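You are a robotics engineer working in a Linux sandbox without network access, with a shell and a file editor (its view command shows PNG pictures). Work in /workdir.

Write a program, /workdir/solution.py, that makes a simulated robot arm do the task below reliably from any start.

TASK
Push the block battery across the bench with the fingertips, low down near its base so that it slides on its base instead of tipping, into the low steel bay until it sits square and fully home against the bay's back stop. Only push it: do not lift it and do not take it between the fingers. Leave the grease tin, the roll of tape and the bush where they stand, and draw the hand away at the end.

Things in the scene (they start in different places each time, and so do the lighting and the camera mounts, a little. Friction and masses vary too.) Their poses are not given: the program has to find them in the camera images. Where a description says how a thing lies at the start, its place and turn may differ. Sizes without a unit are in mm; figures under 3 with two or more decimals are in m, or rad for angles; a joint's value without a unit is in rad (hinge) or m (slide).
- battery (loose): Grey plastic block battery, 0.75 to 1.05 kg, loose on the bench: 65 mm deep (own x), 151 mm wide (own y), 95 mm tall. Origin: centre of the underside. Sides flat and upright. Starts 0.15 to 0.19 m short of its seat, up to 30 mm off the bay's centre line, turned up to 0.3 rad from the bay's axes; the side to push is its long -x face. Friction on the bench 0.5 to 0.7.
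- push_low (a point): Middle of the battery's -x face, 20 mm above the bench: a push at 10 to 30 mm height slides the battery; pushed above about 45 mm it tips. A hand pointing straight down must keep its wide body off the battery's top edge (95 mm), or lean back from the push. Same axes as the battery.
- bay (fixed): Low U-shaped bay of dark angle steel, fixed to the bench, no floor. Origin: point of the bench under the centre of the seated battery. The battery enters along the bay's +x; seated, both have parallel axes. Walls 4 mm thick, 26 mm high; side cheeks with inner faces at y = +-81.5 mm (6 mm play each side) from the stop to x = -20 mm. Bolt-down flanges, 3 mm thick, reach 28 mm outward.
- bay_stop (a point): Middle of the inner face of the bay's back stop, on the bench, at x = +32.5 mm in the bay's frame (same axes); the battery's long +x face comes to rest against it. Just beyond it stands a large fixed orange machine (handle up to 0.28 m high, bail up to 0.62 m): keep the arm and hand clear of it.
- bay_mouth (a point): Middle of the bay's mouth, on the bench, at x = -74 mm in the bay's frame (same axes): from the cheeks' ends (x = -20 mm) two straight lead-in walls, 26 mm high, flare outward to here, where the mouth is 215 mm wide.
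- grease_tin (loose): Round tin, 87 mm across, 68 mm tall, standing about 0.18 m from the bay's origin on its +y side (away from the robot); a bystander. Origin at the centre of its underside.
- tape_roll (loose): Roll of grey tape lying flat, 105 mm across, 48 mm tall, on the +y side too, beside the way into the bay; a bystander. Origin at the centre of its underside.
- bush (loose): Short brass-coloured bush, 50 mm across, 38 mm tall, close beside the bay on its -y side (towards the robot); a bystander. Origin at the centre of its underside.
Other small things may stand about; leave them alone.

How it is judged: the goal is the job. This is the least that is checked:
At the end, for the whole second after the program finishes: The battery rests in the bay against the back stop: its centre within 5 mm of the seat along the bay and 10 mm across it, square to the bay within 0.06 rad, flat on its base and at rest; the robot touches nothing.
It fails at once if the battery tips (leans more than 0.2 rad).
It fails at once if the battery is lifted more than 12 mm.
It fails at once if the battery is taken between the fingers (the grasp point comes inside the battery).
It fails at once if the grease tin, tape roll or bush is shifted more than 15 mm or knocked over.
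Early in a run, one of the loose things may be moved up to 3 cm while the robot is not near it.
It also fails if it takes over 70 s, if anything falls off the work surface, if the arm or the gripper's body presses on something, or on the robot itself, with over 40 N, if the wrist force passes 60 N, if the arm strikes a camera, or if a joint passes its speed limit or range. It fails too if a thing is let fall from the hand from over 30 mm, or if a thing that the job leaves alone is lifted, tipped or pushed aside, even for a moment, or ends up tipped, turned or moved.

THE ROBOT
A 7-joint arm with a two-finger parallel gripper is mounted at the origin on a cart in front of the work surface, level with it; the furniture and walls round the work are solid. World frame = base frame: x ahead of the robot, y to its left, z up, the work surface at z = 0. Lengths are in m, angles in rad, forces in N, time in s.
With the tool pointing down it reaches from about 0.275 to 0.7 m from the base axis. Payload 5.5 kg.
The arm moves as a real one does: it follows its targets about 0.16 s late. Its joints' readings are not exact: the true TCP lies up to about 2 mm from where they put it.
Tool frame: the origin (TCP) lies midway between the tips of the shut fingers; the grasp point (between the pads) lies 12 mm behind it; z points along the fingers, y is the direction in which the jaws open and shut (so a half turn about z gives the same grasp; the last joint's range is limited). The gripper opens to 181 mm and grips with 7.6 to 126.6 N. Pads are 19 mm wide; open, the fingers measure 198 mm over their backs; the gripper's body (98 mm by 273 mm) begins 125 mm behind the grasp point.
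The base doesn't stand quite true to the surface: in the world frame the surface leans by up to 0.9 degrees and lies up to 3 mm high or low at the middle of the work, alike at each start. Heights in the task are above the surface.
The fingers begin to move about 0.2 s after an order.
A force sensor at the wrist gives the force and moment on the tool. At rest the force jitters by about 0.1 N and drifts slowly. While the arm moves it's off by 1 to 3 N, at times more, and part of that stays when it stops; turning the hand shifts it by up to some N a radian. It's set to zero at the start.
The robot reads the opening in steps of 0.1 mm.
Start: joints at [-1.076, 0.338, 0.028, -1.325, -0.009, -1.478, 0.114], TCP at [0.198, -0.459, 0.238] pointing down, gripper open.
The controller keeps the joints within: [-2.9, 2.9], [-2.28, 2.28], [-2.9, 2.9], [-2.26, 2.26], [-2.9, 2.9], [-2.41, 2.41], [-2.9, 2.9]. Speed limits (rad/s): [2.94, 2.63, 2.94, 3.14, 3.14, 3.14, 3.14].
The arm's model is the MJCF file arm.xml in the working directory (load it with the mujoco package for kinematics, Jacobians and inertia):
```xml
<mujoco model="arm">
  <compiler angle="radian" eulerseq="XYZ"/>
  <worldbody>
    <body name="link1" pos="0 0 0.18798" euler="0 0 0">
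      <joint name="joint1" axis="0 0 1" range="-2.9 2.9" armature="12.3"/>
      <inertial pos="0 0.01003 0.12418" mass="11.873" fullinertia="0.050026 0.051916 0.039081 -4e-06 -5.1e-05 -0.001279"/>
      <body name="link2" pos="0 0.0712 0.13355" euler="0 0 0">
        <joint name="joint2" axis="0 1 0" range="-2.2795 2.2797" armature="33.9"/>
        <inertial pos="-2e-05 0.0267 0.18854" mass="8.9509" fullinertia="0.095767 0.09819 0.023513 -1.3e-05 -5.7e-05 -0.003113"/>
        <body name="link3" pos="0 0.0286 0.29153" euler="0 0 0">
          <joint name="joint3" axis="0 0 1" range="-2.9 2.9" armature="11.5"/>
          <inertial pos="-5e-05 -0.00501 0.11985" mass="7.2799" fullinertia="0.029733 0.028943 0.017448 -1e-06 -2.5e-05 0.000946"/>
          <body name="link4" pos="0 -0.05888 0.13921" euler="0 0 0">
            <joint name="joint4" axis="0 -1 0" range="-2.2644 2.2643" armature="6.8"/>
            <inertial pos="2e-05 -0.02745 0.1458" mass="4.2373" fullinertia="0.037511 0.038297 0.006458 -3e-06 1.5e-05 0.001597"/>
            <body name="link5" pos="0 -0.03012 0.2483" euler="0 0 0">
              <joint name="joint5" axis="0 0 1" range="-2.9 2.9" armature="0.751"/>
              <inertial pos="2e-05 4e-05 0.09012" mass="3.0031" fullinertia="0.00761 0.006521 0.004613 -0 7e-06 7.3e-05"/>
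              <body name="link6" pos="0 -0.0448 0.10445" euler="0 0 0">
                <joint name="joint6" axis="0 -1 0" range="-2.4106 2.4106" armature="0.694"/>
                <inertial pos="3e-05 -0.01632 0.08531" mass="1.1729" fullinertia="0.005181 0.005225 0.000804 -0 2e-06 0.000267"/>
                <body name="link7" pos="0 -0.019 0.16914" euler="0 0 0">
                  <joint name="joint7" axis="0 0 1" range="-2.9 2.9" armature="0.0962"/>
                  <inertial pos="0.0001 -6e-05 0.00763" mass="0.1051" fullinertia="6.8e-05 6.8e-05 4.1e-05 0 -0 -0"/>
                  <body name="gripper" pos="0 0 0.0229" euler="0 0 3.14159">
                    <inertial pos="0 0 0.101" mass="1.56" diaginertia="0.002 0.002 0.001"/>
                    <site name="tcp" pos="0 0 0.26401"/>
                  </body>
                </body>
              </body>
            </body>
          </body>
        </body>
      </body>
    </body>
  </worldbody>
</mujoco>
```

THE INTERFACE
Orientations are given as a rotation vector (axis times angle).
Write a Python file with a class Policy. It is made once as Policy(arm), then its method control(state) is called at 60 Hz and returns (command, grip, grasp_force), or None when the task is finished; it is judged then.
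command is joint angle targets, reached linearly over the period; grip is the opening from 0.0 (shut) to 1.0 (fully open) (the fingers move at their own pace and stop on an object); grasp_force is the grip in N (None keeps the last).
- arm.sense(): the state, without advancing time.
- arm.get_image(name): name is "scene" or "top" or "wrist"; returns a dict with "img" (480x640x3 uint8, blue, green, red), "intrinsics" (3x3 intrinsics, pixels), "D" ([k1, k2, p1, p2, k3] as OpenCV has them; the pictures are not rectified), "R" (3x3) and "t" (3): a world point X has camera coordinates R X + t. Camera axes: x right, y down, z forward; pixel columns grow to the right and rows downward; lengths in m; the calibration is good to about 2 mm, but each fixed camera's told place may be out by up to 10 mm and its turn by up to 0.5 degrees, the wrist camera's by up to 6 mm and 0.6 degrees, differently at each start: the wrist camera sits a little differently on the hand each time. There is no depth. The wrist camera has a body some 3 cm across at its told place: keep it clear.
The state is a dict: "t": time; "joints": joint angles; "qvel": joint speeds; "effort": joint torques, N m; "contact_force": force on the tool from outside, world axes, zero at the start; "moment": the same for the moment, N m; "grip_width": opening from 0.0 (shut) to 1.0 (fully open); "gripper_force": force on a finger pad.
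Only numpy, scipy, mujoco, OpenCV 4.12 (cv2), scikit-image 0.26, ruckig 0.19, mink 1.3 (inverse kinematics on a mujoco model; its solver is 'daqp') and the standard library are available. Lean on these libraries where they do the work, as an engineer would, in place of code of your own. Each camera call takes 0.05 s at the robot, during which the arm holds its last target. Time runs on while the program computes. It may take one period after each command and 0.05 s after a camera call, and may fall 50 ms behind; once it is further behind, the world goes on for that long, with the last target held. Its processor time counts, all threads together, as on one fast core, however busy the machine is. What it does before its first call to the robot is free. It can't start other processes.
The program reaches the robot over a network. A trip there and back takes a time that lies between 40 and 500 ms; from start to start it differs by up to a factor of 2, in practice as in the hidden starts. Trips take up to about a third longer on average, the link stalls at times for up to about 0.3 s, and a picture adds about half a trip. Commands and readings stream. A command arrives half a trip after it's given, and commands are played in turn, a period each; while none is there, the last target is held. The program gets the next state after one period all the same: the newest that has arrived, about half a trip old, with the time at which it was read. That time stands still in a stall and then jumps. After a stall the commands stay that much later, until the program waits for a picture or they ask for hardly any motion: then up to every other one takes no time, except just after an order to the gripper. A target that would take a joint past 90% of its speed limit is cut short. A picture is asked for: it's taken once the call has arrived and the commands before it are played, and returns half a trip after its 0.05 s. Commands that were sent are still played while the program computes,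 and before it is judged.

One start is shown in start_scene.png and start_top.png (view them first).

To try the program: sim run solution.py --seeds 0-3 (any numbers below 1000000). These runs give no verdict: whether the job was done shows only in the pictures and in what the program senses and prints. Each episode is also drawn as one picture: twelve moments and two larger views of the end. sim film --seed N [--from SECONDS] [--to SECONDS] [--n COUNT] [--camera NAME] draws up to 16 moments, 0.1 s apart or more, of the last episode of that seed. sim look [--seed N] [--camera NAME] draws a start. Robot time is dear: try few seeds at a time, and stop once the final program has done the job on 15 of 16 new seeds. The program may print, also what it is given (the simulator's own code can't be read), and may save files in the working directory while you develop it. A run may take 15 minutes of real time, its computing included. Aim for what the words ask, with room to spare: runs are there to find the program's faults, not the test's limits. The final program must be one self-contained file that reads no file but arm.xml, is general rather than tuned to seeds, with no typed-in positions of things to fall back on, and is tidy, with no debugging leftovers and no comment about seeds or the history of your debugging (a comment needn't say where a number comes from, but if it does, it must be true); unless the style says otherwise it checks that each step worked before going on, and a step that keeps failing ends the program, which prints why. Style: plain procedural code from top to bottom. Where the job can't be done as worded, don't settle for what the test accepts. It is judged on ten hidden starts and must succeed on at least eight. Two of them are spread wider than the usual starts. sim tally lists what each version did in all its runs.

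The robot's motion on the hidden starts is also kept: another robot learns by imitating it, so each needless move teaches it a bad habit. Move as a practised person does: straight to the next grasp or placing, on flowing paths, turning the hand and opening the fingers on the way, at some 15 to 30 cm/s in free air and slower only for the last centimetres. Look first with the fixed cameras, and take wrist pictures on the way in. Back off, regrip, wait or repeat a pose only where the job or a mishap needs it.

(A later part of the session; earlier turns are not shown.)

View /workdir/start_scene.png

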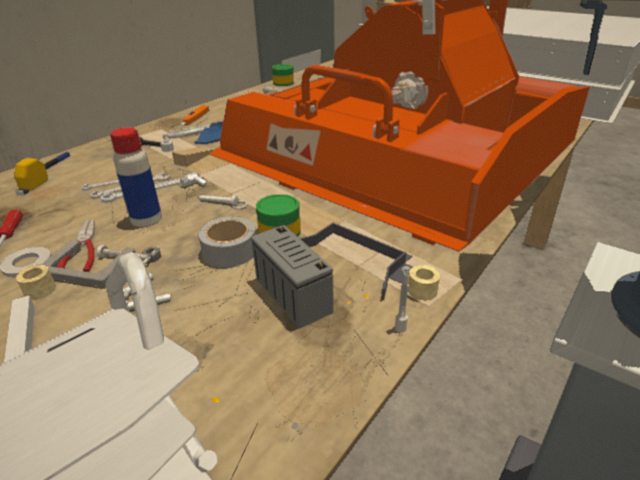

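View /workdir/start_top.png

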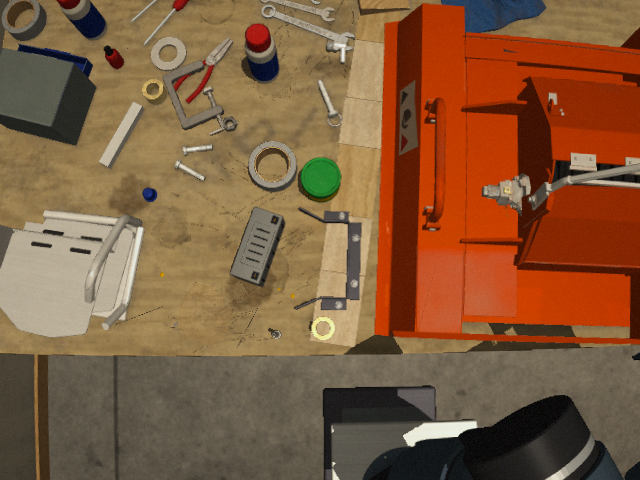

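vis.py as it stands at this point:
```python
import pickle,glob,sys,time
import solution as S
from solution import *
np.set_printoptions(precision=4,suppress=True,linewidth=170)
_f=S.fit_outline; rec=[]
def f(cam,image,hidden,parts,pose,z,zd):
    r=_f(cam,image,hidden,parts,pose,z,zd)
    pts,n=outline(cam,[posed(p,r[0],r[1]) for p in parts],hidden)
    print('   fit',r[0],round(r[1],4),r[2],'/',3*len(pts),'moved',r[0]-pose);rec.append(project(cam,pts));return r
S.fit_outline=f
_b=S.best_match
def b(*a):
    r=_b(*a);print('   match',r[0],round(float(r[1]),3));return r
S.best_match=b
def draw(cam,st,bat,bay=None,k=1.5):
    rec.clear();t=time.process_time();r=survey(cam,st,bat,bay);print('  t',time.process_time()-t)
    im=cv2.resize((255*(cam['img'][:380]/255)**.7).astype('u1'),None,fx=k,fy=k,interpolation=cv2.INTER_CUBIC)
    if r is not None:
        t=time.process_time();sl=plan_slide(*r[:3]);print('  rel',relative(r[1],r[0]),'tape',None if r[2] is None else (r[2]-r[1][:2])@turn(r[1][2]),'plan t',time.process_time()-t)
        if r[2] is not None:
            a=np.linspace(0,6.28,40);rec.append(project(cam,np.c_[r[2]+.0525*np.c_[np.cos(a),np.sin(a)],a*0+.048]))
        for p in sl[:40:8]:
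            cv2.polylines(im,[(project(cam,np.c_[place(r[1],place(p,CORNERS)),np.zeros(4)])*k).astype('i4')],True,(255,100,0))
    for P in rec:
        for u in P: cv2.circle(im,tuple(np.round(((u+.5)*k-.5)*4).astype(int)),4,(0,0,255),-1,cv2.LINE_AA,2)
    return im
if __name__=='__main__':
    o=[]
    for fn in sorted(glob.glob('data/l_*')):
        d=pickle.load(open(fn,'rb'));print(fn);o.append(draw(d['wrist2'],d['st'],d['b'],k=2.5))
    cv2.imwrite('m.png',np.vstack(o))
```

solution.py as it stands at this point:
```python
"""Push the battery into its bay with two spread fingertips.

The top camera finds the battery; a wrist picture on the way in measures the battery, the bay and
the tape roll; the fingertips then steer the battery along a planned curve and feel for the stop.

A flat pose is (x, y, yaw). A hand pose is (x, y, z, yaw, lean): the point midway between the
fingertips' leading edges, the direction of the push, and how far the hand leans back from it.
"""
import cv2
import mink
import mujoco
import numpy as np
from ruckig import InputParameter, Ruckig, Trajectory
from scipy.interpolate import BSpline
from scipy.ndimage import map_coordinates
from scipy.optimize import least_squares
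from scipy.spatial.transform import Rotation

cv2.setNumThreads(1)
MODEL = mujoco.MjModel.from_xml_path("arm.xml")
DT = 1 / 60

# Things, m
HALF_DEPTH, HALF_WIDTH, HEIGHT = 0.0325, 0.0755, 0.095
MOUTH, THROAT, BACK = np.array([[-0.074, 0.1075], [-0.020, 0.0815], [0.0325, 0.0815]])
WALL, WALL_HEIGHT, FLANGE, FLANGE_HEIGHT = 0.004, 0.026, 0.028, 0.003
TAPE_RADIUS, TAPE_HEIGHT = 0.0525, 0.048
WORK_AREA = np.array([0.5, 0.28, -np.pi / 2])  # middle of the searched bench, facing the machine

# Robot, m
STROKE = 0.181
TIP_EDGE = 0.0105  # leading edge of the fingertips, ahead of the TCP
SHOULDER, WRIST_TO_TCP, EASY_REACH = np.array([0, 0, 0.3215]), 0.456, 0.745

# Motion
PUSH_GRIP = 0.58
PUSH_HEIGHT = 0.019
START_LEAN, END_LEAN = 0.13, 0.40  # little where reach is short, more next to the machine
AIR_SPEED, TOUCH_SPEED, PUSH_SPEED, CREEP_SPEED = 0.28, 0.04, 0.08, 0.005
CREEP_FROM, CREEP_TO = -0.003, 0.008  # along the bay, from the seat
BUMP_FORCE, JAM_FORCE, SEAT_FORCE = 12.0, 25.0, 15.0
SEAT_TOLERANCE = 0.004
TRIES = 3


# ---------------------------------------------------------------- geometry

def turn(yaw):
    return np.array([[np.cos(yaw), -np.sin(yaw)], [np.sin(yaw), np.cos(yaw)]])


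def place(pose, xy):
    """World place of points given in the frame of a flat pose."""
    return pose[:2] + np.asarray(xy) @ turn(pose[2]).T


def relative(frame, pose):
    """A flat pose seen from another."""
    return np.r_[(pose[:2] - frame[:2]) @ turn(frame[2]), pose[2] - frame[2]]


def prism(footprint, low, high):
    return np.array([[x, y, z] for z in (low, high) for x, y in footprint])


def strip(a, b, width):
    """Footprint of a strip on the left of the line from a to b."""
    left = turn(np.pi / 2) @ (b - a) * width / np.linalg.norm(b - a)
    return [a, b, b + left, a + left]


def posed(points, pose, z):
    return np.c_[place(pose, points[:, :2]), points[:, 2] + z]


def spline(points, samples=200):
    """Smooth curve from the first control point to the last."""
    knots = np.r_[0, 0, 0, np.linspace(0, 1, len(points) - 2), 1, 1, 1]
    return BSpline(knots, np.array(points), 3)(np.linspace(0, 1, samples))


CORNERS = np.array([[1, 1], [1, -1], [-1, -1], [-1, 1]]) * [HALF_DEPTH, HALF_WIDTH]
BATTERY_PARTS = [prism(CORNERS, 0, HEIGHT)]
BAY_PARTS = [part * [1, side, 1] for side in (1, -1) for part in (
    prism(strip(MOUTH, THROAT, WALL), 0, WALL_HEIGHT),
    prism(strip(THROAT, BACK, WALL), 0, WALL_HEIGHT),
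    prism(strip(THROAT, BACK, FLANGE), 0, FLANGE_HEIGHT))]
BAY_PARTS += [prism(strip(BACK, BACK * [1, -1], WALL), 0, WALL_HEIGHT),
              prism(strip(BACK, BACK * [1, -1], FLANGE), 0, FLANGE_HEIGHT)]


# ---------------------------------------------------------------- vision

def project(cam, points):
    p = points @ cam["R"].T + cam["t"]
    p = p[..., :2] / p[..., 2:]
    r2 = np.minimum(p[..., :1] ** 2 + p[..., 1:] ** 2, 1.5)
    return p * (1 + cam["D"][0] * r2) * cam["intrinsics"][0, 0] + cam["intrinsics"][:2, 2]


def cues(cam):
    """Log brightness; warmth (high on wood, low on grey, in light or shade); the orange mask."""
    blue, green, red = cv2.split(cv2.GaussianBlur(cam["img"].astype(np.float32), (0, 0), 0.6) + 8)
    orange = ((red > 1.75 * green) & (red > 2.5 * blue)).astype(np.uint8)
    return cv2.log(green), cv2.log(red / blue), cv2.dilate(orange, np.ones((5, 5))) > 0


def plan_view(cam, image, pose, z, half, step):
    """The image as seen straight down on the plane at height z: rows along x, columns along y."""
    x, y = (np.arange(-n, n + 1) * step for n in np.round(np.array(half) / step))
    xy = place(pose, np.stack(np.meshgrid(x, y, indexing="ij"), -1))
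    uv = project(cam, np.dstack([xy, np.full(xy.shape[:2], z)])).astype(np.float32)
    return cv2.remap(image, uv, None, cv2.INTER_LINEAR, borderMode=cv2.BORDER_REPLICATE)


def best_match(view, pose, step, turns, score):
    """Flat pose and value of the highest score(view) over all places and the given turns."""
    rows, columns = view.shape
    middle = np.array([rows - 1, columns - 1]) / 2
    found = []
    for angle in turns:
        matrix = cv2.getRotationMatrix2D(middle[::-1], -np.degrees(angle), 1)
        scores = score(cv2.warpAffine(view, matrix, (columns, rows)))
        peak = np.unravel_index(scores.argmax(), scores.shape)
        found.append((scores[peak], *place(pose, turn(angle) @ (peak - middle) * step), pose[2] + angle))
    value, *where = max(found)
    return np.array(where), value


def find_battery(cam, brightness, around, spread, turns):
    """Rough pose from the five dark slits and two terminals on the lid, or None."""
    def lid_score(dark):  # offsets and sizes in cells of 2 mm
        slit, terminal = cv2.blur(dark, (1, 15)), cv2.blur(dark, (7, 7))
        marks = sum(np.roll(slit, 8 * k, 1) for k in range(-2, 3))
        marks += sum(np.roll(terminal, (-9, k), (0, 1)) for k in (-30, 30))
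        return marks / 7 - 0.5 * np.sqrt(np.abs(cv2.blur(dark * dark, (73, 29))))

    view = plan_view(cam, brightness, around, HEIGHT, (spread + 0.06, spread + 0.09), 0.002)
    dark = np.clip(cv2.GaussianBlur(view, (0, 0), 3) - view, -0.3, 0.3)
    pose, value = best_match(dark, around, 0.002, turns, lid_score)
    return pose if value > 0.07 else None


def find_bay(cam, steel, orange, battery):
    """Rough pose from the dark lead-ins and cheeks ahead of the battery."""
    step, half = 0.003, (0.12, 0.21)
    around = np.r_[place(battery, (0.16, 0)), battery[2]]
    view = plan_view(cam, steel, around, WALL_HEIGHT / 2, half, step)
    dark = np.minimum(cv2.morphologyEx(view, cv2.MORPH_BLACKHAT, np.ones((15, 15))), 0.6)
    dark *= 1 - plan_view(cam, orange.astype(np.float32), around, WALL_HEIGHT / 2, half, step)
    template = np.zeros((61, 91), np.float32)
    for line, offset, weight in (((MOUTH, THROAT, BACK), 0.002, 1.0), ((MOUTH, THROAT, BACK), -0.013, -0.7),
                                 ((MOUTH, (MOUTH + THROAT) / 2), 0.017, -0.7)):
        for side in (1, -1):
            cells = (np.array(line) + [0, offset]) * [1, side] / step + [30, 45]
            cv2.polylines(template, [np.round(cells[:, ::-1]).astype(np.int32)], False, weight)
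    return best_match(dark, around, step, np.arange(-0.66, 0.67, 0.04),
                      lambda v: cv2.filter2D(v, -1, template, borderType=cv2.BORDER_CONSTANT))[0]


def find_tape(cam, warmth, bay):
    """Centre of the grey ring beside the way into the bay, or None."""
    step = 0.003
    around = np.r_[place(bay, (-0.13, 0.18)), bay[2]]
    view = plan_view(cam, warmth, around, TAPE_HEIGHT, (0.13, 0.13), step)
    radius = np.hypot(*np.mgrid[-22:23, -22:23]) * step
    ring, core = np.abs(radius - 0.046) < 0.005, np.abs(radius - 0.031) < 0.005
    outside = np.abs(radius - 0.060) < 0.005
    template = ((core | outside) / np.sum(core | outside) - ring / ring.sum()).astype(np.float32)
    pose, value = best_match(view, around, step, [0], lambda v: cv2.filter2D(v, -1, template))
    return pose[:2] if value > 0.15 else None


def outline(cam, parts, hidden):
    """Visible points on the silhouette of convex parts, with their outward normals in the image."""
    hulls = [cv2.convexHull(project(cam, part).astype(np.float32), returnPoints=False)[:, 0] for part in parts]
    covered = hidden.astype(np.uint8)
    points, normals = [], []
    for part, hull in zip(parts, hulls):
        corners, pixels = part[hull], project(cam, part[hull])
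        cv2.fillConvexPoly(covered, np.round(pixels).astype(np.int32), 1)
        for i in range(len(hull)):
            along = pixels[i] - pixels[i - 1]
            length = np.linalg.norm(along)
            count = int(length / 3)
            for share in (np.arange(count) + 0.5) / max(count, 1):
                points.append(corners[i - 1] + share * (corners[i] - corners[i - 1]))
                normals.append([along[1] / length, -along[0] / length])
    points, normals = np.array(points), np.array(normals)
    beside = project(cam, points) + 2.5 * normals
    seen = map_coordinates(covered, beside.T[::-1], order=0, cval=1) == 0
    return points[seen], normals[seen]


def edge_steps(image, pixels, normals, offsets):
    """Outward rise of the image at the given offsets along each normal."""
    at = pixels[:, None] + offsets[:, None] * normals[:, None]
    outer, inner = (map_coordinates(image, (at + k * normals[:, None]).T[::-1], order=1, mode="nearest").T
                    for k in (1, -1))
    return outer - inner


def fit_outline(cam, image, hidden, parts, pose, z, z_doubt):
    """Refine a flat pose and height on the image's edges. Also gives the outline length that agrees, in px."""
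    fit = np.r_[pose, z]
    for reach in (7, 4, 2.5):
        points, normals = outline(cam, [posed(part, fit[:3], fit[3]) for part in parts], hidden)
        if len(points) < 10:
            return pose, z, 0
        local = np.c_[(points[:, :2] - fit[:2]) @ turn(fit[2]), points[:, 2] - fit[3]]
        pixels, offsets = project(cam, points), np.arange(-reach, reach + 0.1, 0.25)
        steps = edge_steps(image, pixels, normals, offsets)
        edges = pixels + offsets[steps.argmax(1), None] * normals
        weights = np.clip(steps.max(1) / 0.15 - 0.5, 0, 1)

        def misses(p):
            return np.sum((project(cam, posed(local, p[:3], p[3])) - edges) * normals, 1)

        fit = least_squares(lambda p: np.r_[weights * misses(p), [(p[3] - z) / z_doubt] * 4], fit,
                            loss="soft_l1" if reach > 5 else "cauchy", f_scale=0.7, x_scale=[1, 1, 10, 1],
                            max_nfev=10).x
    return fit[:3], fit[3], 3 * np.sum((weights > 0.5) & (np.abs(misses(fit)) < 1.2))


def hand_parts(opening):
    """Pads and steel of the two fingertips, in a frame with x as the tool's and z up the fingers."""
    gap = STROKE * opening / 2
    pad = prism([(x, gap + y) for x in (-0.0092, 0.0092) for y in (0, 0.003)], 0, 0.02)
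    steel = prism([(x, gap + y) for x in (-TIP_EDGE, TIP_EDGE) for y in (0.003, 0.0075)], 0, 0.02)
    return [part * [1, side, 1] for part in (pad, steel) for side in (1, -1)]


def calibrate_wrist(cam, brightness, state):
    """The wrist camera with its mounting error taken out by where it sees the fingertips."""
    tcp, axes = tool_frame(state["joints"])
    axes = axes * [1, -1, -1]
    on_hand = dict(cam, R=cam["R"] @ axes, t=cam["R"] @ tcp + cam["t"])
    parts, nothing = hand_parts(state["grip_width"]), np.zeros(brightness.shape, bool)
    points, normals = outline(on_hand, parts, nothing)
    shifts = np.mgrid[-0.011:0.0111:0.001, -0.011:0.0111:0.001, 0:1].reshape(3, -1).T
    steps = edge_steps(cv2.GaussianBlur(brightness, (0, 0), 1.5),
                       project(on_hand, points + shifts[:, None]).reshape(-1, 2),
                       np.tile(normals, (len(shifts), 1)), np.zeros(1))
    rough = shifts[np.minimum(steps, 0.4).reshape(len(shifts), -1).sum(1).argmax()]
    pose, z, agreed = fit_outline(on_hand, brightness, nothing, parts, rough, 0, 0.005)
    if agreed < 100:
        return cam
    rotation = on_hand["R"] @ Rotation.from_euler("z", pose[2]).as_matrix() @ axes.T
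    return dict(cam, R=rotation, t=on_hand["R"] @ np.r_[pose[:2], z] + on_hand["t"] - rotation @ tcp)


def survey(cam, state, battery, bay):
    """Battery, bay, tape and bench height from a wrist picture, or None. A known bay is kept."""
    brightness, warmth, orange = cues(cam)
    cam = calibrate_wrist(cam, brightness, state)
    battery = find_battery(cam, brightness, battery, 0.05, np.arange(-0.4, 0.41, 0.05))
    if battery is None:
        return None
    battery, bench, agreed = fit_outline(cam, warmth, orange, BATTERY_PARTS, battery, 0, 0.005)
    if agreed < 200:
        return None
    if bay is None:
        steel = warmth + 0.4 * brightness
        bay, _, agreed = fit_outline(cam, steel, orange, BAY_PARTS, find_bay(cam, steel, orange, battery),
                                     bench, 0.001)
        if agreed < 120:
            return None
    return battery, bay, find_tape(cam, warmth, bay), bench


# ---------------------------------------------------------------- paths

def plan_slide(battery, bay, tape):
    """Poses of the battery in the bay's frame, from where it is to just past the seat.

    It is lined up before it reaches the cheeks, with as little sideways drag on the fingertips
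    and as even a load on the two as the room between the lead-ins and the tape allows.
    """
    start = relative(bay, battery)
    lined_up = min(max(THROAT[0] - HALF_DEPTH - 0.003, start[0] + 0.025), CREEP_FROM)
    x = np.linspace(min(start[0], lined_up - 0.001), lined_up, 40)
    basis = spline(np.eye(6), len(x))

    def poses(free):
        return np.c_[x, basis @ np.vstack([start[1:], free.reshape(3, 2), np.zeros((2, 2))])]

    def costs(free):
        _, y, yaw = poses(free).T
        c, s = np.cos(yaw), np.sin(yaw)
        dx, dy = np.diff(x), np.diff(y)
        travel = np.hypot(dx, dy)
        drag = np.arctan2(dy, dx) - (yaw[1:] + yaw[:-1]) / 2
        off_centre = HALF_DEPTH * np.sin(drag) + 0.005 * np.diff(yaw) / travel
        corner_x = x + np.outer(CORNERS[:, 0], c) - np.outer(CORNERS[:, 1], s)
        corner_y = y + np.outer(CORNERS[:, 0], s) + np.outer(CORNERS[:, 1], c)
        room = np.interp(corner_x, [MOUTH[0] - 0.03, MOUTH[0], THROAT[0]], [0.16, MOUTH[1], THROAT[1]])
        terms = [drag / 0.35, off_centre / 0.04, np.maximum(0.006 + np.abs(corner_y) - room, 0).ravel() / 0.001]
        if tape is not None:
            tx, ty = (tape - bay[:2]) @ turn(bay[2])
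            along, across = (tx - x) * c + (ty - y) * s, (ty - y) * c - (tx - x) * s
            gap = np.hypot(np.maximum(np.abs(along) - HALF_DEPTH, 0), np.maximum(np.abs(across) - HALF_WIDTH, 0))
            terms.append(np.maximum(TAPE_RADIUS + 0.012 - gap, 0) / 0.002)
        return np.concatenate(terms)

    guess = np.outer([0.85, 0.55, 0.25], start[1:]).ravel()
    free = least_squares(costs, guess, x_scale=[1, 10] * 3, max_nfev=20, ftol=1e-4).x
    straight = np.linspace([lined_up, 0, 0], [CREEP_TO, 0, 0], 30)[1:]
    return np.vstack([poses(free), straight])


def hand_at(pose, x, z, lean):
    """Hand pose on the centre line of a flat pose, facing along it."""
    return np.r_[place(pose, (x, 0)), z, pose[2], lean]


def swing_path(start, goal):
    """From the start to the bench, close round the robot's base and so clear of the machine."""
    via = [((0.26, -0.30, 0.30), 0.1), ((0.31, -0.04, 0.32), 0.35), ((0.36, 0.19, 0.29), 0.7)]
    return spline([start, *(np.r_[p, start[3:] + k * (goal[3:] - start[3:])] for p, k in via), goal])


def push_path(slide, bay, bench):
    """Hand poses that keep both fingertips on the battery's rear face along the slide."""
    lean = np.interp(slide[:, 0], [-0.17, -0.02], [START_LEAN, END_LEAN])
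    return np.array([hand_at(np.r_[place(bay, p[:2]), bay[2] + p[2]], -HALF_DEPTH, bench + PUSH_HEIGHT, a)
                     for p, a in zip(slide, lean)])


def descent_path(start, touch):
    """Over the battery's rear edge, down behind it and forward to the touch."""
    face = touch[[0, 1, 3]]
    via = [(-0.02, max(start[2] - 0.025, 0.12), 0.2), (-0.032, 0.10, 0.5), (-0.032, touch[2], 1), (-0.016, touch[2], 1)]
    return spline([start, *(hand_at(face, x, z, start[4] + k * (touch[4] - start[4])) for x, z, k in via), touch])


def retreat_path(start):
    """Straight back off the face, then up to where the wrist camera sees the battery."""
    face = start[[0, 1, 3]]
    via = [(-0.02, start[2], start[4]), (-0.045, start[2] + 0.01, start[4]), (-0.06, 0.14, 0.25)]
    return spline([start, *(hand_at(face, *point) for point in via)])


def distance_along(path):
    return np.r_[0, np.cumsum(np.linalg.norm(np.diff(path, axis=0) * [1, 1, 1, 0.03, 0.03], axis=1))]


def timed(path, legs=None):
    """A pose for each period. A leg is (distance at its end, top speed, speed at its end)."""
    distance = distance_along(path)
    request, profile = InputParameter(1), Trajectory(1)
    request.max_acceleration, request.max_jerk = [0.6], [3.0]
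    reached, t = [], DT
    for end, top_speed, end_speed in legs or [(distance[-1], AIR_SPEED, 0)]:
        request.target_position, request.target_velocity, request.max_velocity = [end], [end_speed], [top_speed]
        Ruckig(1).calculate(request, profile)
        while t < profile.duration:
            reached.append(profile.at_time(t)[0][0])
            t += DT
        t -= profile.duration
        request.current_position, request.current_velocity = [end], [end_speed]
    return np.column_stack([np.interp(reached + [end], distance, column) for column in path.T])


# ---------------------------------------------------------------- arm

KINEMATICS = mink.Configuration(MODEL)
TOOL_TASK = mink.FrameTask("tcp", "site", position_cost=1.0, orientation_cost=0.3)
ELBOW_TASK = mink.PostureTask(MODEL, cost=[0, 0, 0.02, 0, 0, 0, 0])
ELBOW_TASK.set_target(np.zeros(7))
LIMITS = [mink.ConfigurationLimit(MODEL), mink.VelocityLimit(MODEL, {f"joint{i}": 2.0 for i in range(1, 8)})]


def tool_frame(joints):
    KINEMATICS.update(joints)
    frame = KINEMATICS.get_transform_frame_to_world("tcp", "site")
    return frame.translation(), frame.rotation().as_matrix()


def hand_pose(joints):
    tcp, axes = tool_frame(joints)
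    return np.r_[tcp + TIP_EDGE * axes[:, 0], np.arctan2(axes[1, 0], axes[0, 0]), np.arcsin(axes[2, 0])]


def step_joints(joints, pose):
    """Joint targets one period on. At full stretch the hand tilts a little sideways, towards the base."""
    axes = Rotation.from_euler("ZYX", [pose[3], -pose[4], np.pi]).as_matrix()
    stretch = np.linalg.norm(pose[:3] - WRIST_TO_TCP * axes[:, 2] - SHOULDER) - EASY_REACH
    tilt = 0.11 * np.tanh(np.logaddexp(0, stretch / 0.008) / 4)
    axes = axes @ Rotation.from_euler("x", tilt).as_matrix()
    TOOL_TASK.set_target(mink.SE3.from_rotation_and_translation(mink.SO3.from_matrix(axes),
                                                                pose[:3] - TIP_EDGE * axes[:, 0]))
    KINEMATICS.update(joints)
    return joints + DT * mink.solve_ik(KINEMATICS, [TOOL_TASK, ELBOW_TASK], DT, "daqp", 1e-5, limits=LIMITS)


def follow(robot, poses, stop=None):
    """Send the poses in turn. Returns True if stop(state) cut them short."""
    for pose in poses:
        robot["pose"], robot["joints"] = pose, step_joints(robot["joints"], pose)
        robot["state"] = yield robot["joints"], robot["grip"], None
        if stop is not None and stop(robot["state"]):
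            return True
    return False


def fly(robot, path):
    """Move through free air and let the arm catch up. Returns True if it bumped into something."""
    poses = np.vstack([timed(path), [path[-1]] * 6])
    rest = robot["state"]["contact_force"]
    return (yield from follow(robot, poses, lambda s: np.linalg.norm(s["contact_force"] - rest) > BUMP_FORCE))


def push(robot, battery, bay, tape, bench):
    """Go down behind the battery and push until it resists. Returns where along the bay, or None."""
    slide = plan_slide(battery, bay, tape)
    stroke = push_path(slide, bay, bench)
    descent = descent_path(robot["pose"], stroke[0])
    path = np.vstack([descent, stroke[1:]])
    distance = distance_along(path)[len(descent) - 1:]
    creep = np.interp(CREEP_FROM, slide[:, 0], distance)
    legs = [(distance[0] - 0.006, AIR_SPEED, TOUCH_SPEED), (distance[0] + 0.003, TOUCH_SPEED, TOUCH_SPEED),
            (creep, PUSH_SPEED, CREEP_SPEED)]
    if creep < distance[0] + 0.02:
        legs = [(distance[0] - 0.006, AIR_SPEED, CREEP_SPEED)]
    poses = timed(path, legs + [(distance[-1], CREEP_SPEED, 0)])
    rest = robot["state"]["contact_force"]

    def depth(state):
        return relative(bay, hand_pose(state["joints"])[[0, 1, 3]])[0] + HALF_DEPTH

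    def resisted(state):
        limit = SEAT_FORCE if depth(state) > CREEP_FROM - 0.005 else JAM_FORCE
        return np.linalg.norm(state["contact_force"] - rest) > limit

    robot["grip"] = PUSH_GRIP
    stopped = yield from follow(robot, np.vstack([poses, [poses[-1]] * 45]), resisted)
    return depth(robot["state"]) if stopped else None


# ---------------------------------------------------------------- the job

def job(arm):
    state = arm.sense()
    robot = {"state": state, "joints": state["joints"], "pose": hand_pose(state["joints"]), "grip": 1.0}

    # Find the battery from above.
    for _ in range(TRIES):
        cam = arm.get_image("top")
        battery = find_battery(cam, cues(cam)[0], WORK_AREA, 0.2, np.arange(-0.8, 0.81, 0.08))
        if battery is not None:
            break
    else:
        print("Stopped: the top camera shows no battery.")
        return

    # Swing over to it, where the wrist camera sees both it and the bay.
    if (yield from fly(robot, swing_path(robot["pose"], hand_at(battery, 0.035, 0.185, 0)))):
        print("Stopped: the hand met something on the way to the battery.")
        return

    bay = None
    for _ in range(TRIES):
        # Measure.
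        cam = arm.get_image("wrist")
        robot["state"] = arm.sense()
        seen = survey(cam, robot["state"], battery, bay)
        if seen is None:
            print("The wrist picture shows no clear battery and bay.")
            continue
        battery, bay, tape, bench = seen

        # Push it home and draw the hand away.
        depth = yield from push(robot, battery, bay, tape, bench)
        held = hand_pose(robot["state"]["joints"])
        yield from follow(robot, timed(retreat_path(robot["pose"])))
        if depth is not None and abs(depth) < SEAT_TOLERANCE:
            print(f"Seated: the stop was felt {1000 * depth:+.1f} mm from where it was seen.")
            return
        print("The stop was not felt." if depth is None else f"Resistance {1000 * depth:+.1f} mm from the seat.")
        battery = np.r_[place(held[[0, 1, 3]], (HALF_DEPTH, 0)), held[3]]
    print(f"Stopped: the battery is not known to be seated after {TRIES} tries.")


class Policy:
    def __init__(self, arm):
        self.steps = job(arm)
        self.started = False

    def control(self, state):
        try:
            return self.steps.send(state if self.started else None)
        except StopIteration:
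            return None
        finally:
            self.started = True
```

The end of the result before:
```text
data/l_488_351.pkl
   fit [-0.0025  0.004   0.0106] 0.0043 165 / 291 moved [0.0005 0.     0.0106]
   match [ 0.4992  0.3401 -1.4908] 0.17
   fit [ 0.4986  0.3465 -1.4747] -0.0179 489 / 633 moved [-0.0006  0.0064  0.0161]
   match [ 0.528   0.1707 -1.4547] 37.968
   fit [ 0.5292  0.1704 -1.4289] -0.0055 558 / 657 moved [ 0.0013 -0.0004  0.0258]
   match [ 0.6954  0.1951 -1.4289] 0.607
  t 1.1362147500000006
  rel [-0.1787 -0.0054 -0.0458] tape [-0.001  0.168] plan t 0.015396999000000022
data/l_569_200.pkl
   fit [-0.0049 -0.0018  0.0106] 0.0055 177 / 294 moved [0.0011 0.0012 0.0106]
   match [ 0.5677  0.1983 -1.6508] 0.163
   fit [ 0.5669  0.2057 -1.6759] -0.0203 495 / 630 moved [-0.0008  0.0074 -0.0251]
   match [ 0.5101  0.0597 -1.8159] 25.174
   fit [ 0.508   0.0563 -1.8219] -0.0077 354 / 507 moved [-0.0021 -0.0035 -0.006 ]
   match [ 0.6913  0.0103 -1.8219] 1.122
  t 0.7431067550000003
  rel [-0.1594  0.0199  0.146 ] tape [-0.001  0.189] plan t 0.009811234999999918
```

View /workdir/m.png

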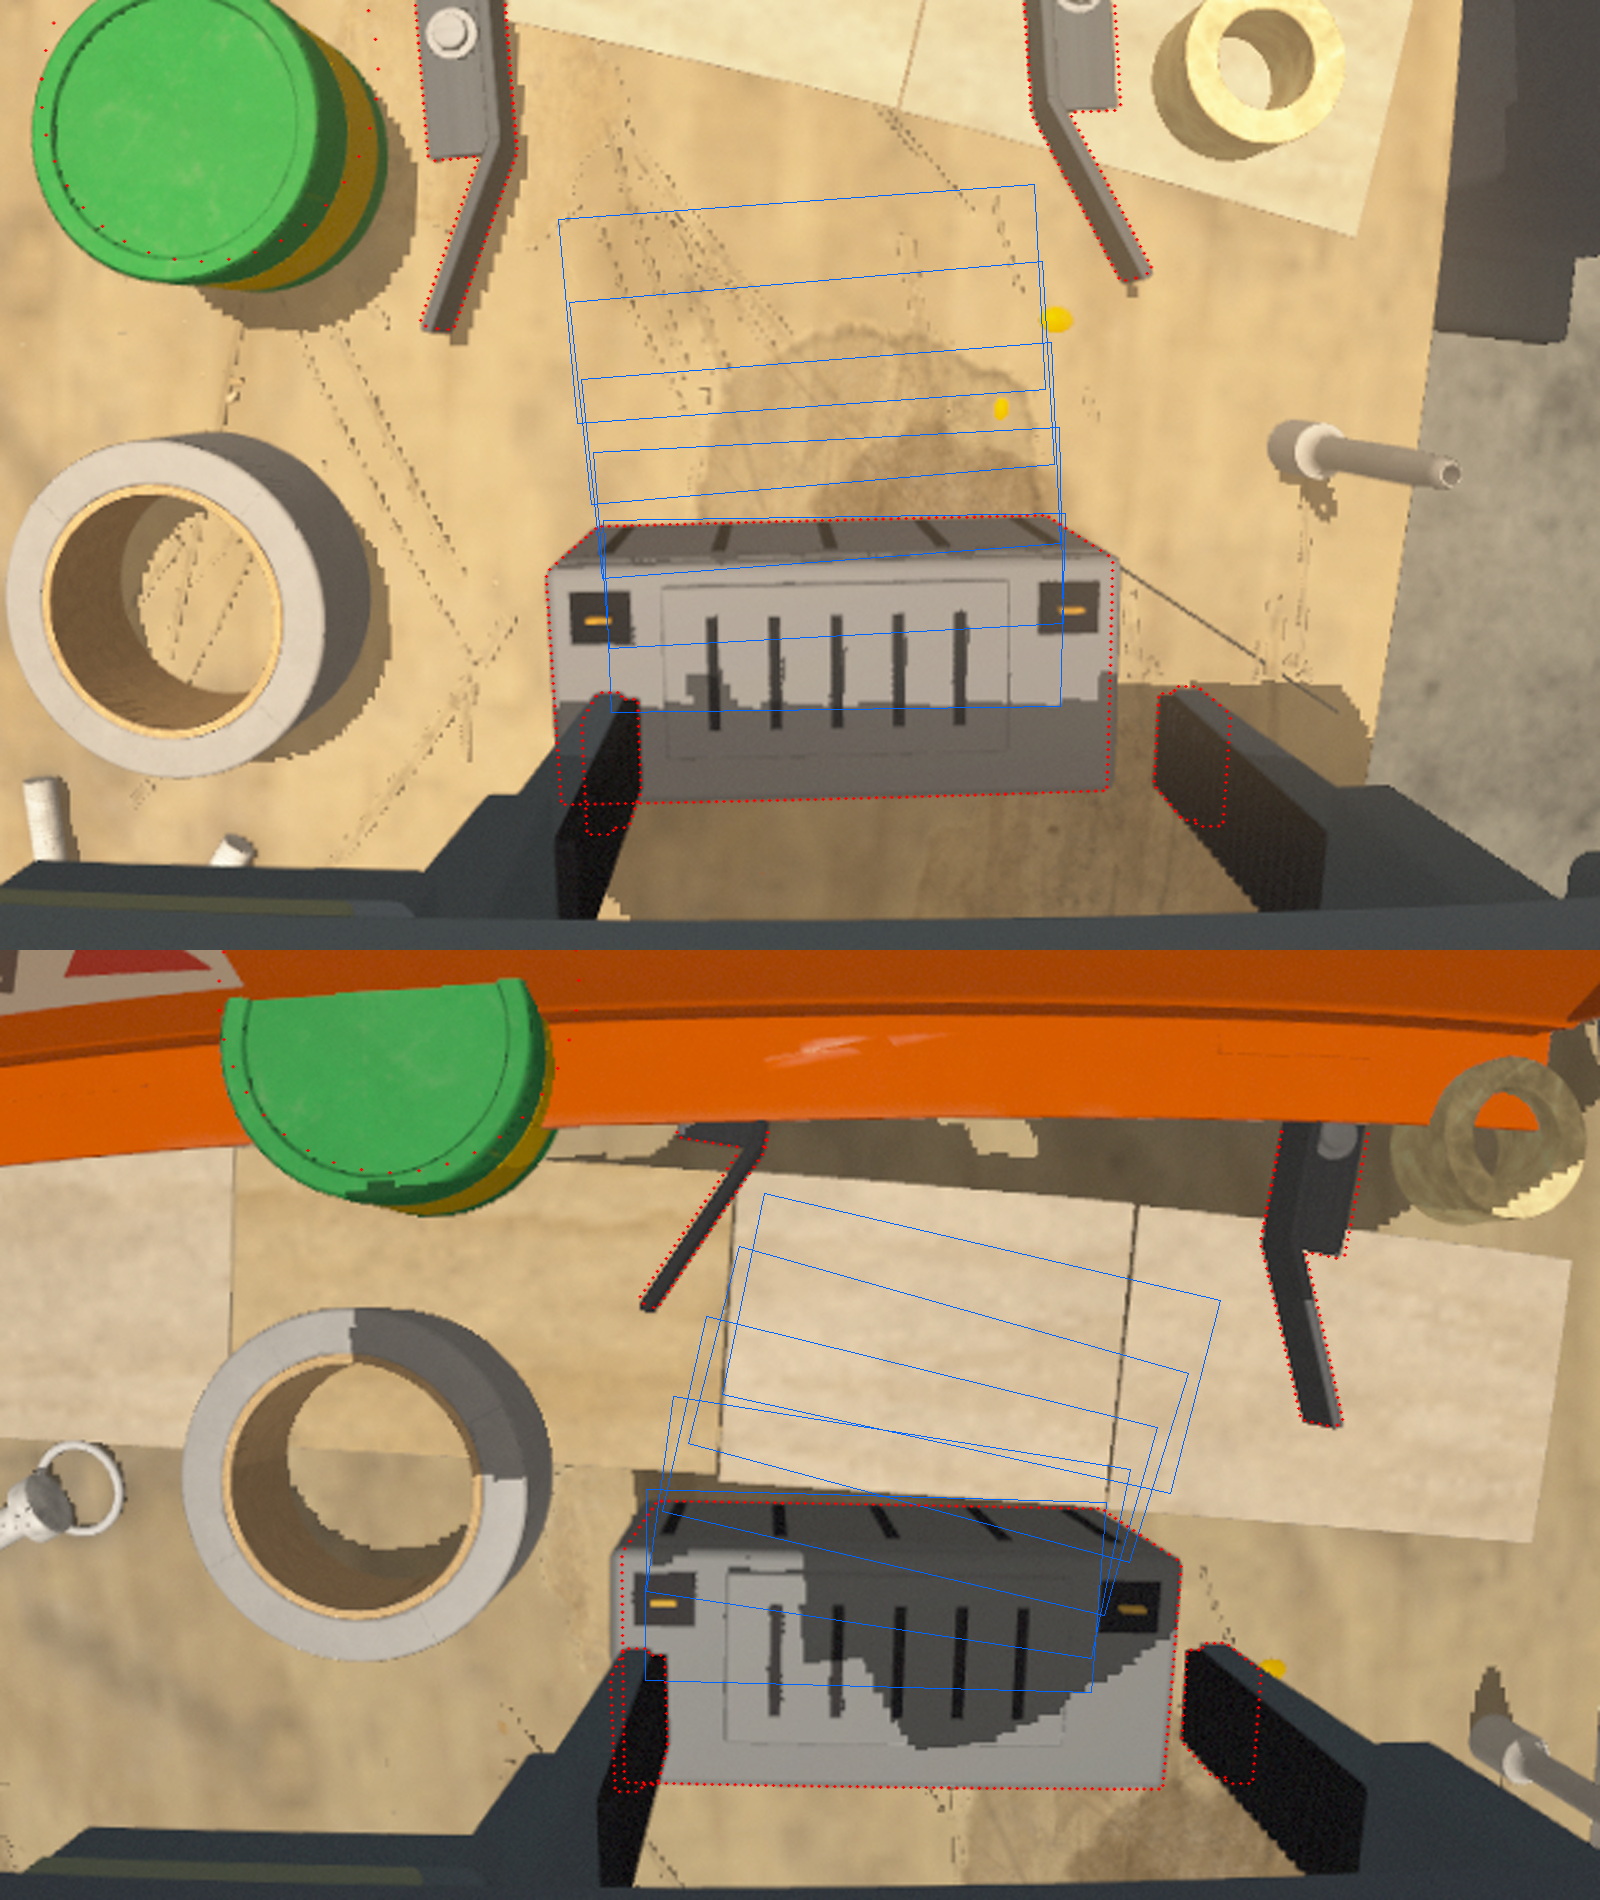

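```bash
cd /workdir; python - <<'E'
s=open('solution.py').read()
s=s.replace("cv2.log(red / blue)","cv2.log(np.maximum(red, green) / blue)")
s=s.replace("warmth (high on wood, low on grey, in light or shade)","warmth (low on grey things, in light or shade)")
s=s.replace("from scipy.ndimage import map_coordinates\n","")
s=s.replace('''def plan_view(''','''def sample(image, pixels):
    return cv2.remap(image, pixels.astype(np.float32), None, cv2.INTER_LINEAR, borderMode=cv2.BORDER_REPLICATE)


def plan_view(''')
s=s.replace('''    uv = project(cam, np.dstack([xy, np.full(xy.shape[:2], z)])).astype(np.float32)
    return cv2.remap(image, uv, None, cv2.INTER_LINEAR, borderMode=cv2.BORDER_REPLICATE)
''','''    return sample(image, project(cam, np.dstack([xy, np.full(xy.shape[:2], z)])))
''')
s=s.replace('''    beside = project(cam, points) + 2.5 * normals
    seen = map_coordinates(covered, beside.T[::-1], order=0, cval=1) == 0
''','''    covered[:4] = covered[-4:] = covered[:, :4] = covered[:, -4:] = 1
    seen = sample(covered, (project(cam, points) + 2.5 * normals)[None])[0] == 0
''')
s=s.replace('''    """Outward rise of the image at the given offsets along each normal."""
    at = pixels[:, None] + offsets[:, None] * normals[:, None]
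    outer, inner = (map_coordinates(image, (at + k * normals[:, None]).T[::-1], order=1, mode="nearest").T
                    for k in (1, -1))
    return outer - inner
''','''    """Outward rise of the image at each outline point (rows) and each of its trial pixels (columns)."""
    return sample(image, pixels + normals[:, None]) - sample(image, pixels - normals[:, None])
''').replace("def edge_steps(image, pixels, normals, offsets)","def edge_steps(image, pixels, normals)")
s=s.replace("steps = edge_steps(image, pixels, normals, offsets)","steps = edge_steps(image, pixels[:, None] + offsets[:, None] * normals[:, None], normals)")
s=s.replace('''    steps = edge_steps(cv2.GaussianBlur(brightness, (0, 0), 1.5),
                       project(on_hand, points + shifts[:, None]).reshape(-1, 2),
                       np.tile(normals, (len(shifts), 1)), np.zeros(1))
    rough = shifts[np.minimum(steps, 0.4).reshape(len(shifts), -1).sum(1).argmax()]
''','''    steps = edge_steps(cv2.GaussianBlur(brightness, (0, 0), 1.5), project(on_hand, points[:, None] + shifts), normals)
    rough = shifts[np.minimum(steps, 0.4).sum(0).argmax()]
''')
a=s.index("def survey");b=s.index("# ---------------------------------------------------------------- paths")
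s=s[:a]+'''def survey(cam, state, battery, fixed):
    """Battery, (bay, bench height) and tape from a wrist picture, or None. A known bay is kept."""
    brightness, warmth, orange = cues(cam)
    cam = calibrate_wrist(cam, brightness, state)
    battery = find_battery(cam, brightness, battery, 0.05, np.arange(-0.3, 0.31, 0.05))
    if battery is None:
        return None
    if fixed is None:
        steel = warmth + 0.4 * brightness
        *fixed, agreed = fit_outline(cam, steel, orange, BAY_PARTS, find_bay(cam, steel, orange, battery), 0, 0.004)
        if agreed < 120:
            return None
    bay, bench = fixed
    battery, _, agreed = fit_outline(cam, warmth, orange, BATTERY_PARTS, battery, bench, 0.0002)
    if agreed < 200:
        return None
    return battery, fixed, find_tape(cam, warmth, bay)


'''+s[b:]
s=s.replace("    bay = None\n","    fixed = None\n").replace('battery, bay)\n        if seen','battery, fixed)\n        if seen').replace("battery, bay, tape, bench = seen","battery, fixed, tape = seen").replace("push(robot, battery, bay, tape, bench)\n","push(robot, battery, tape, *fixed)\n").replace("def push(robot, battery, bay, tape, bench)","def push(robot, battery, tape, bay, bench)")
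s=s.replace("BATTERY_PARTS = [prism(CORNERS, 0, HEIGHT)]","BATTERY_PARTS = [prism(CORNERS, 0, HEIGHT - 0.004)]")
open('solution.py','w').write(s)
v=open('vis.py').read().replace("    if r is not None:\n","    if r is not None:\n        r=(r[0],r[1][0],r[2])\n");open('vis.py','w').write(v)
E
python vis.py; python - <<'E'
from solution import *
import pickle,cProfile,pstats
d=pickle.load(open('data/l_488_351.pkl','rb'))
survey(d['wrist2'],d['st'],d['b'],None)
cProfile.run("survey(d['wrist2'],d['st'],d['b'],None)",'/tmp/p');pstats.Stats('/tmp/p').sort_stats('cumtime').print_stats(22)
E
```

View /workdir/m.png

```text
data/l_488_351.pkl
   fit [-0.0025  0.004   0.0105] 0.0043 165 / 291 moved [ 0.0005 -0.      0.0105]
   match [ 0.4992  0.3401 -1.4908] 0.17
   match [ 0.5285  0.1709 -1.4308] 38.401
   fit [ 0.5292  0.1705 -1.4293] -0.0053 549 / 639 moved [ 0.0007 -0.0004  0.0015]
   fit [ 0.4977  0.3456 -1.4759] -0.0115 528 / 639 moved [-0.0015  0.0054  0.0149]
   match [ 0.698   0.3471 -1.4293] 0.366
  t 1.2613390770000001
  rel [-0.1778 -0.0065 -0.0466] tape [-0.151  0.192] plan t 0.0068775809999999105
data/l_569_200.pkl
   fit [-0.0049 -0.0018  0.0107] 0.0055 174 / 297 moved [0.0011 0.0012 0.0107]
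   match [ 0.5677  0.1983 -1.6508] 0.163
   match [ 0.5136  0.0604 -1.7908] 25.322
   fit [ 0.5082  0.0563 -1.8195] -0.007 372 / 504 moved [-0.0054 -0.0041 -0.0287]
   fit [ 0.5683  0.2041 -1.6756] -0.0121 504 / 636 moved [ 0.0006  0.0058 -0.0248]
   match [ 0.6917  0.0107 -1.8195] 0.509
  t 1.9410530560000003
  rel [-0.1581  0.0218  0.1438] tape [-0.001  0.189] plan t 0.008207510000000084
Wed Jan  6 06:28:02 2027    /tmp/p

         61110 function calls (61043 primitive calls) in 0.399 seconds

   Ordered by: cumulative time
   List reduced from 255 to 22 due to restriction <22>

   ncalls  tottime  percall  cumtime  percall filename:lineno(function)
        1    0.000    0.000    0.399    0.399 {built-in method builtins.exec}
        1    0.000    0.000    0.399    0.399 <string>:1(<module>)
        1    0.001    0.001    0.399    0.399 /workdir/solution.py:249(survey)
        3    0.004    0.001    0.219    0.073 /workdir/solution.py:118(best_match)
        1    0.000    0.000    0.204    0.204 /workdir/solution.py:146(find_bay)
       35    0.195    0.006    0.195    0.006 {filter2D}
       34    0.000    0.000    0.191    0.006 /workdir/solution.py:160(<lambda>)
        3    0.003    0.001    0.154    0.051 /workdir/solution.py:202(fit_outline)
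        1    0.001    0.001    0.055    0.055 /workdir/solution.py:232(calibrate_wrist)
      341    0.002    0.000    0.054    0.000 /workdir/solution.py:218(<lambda>)
```

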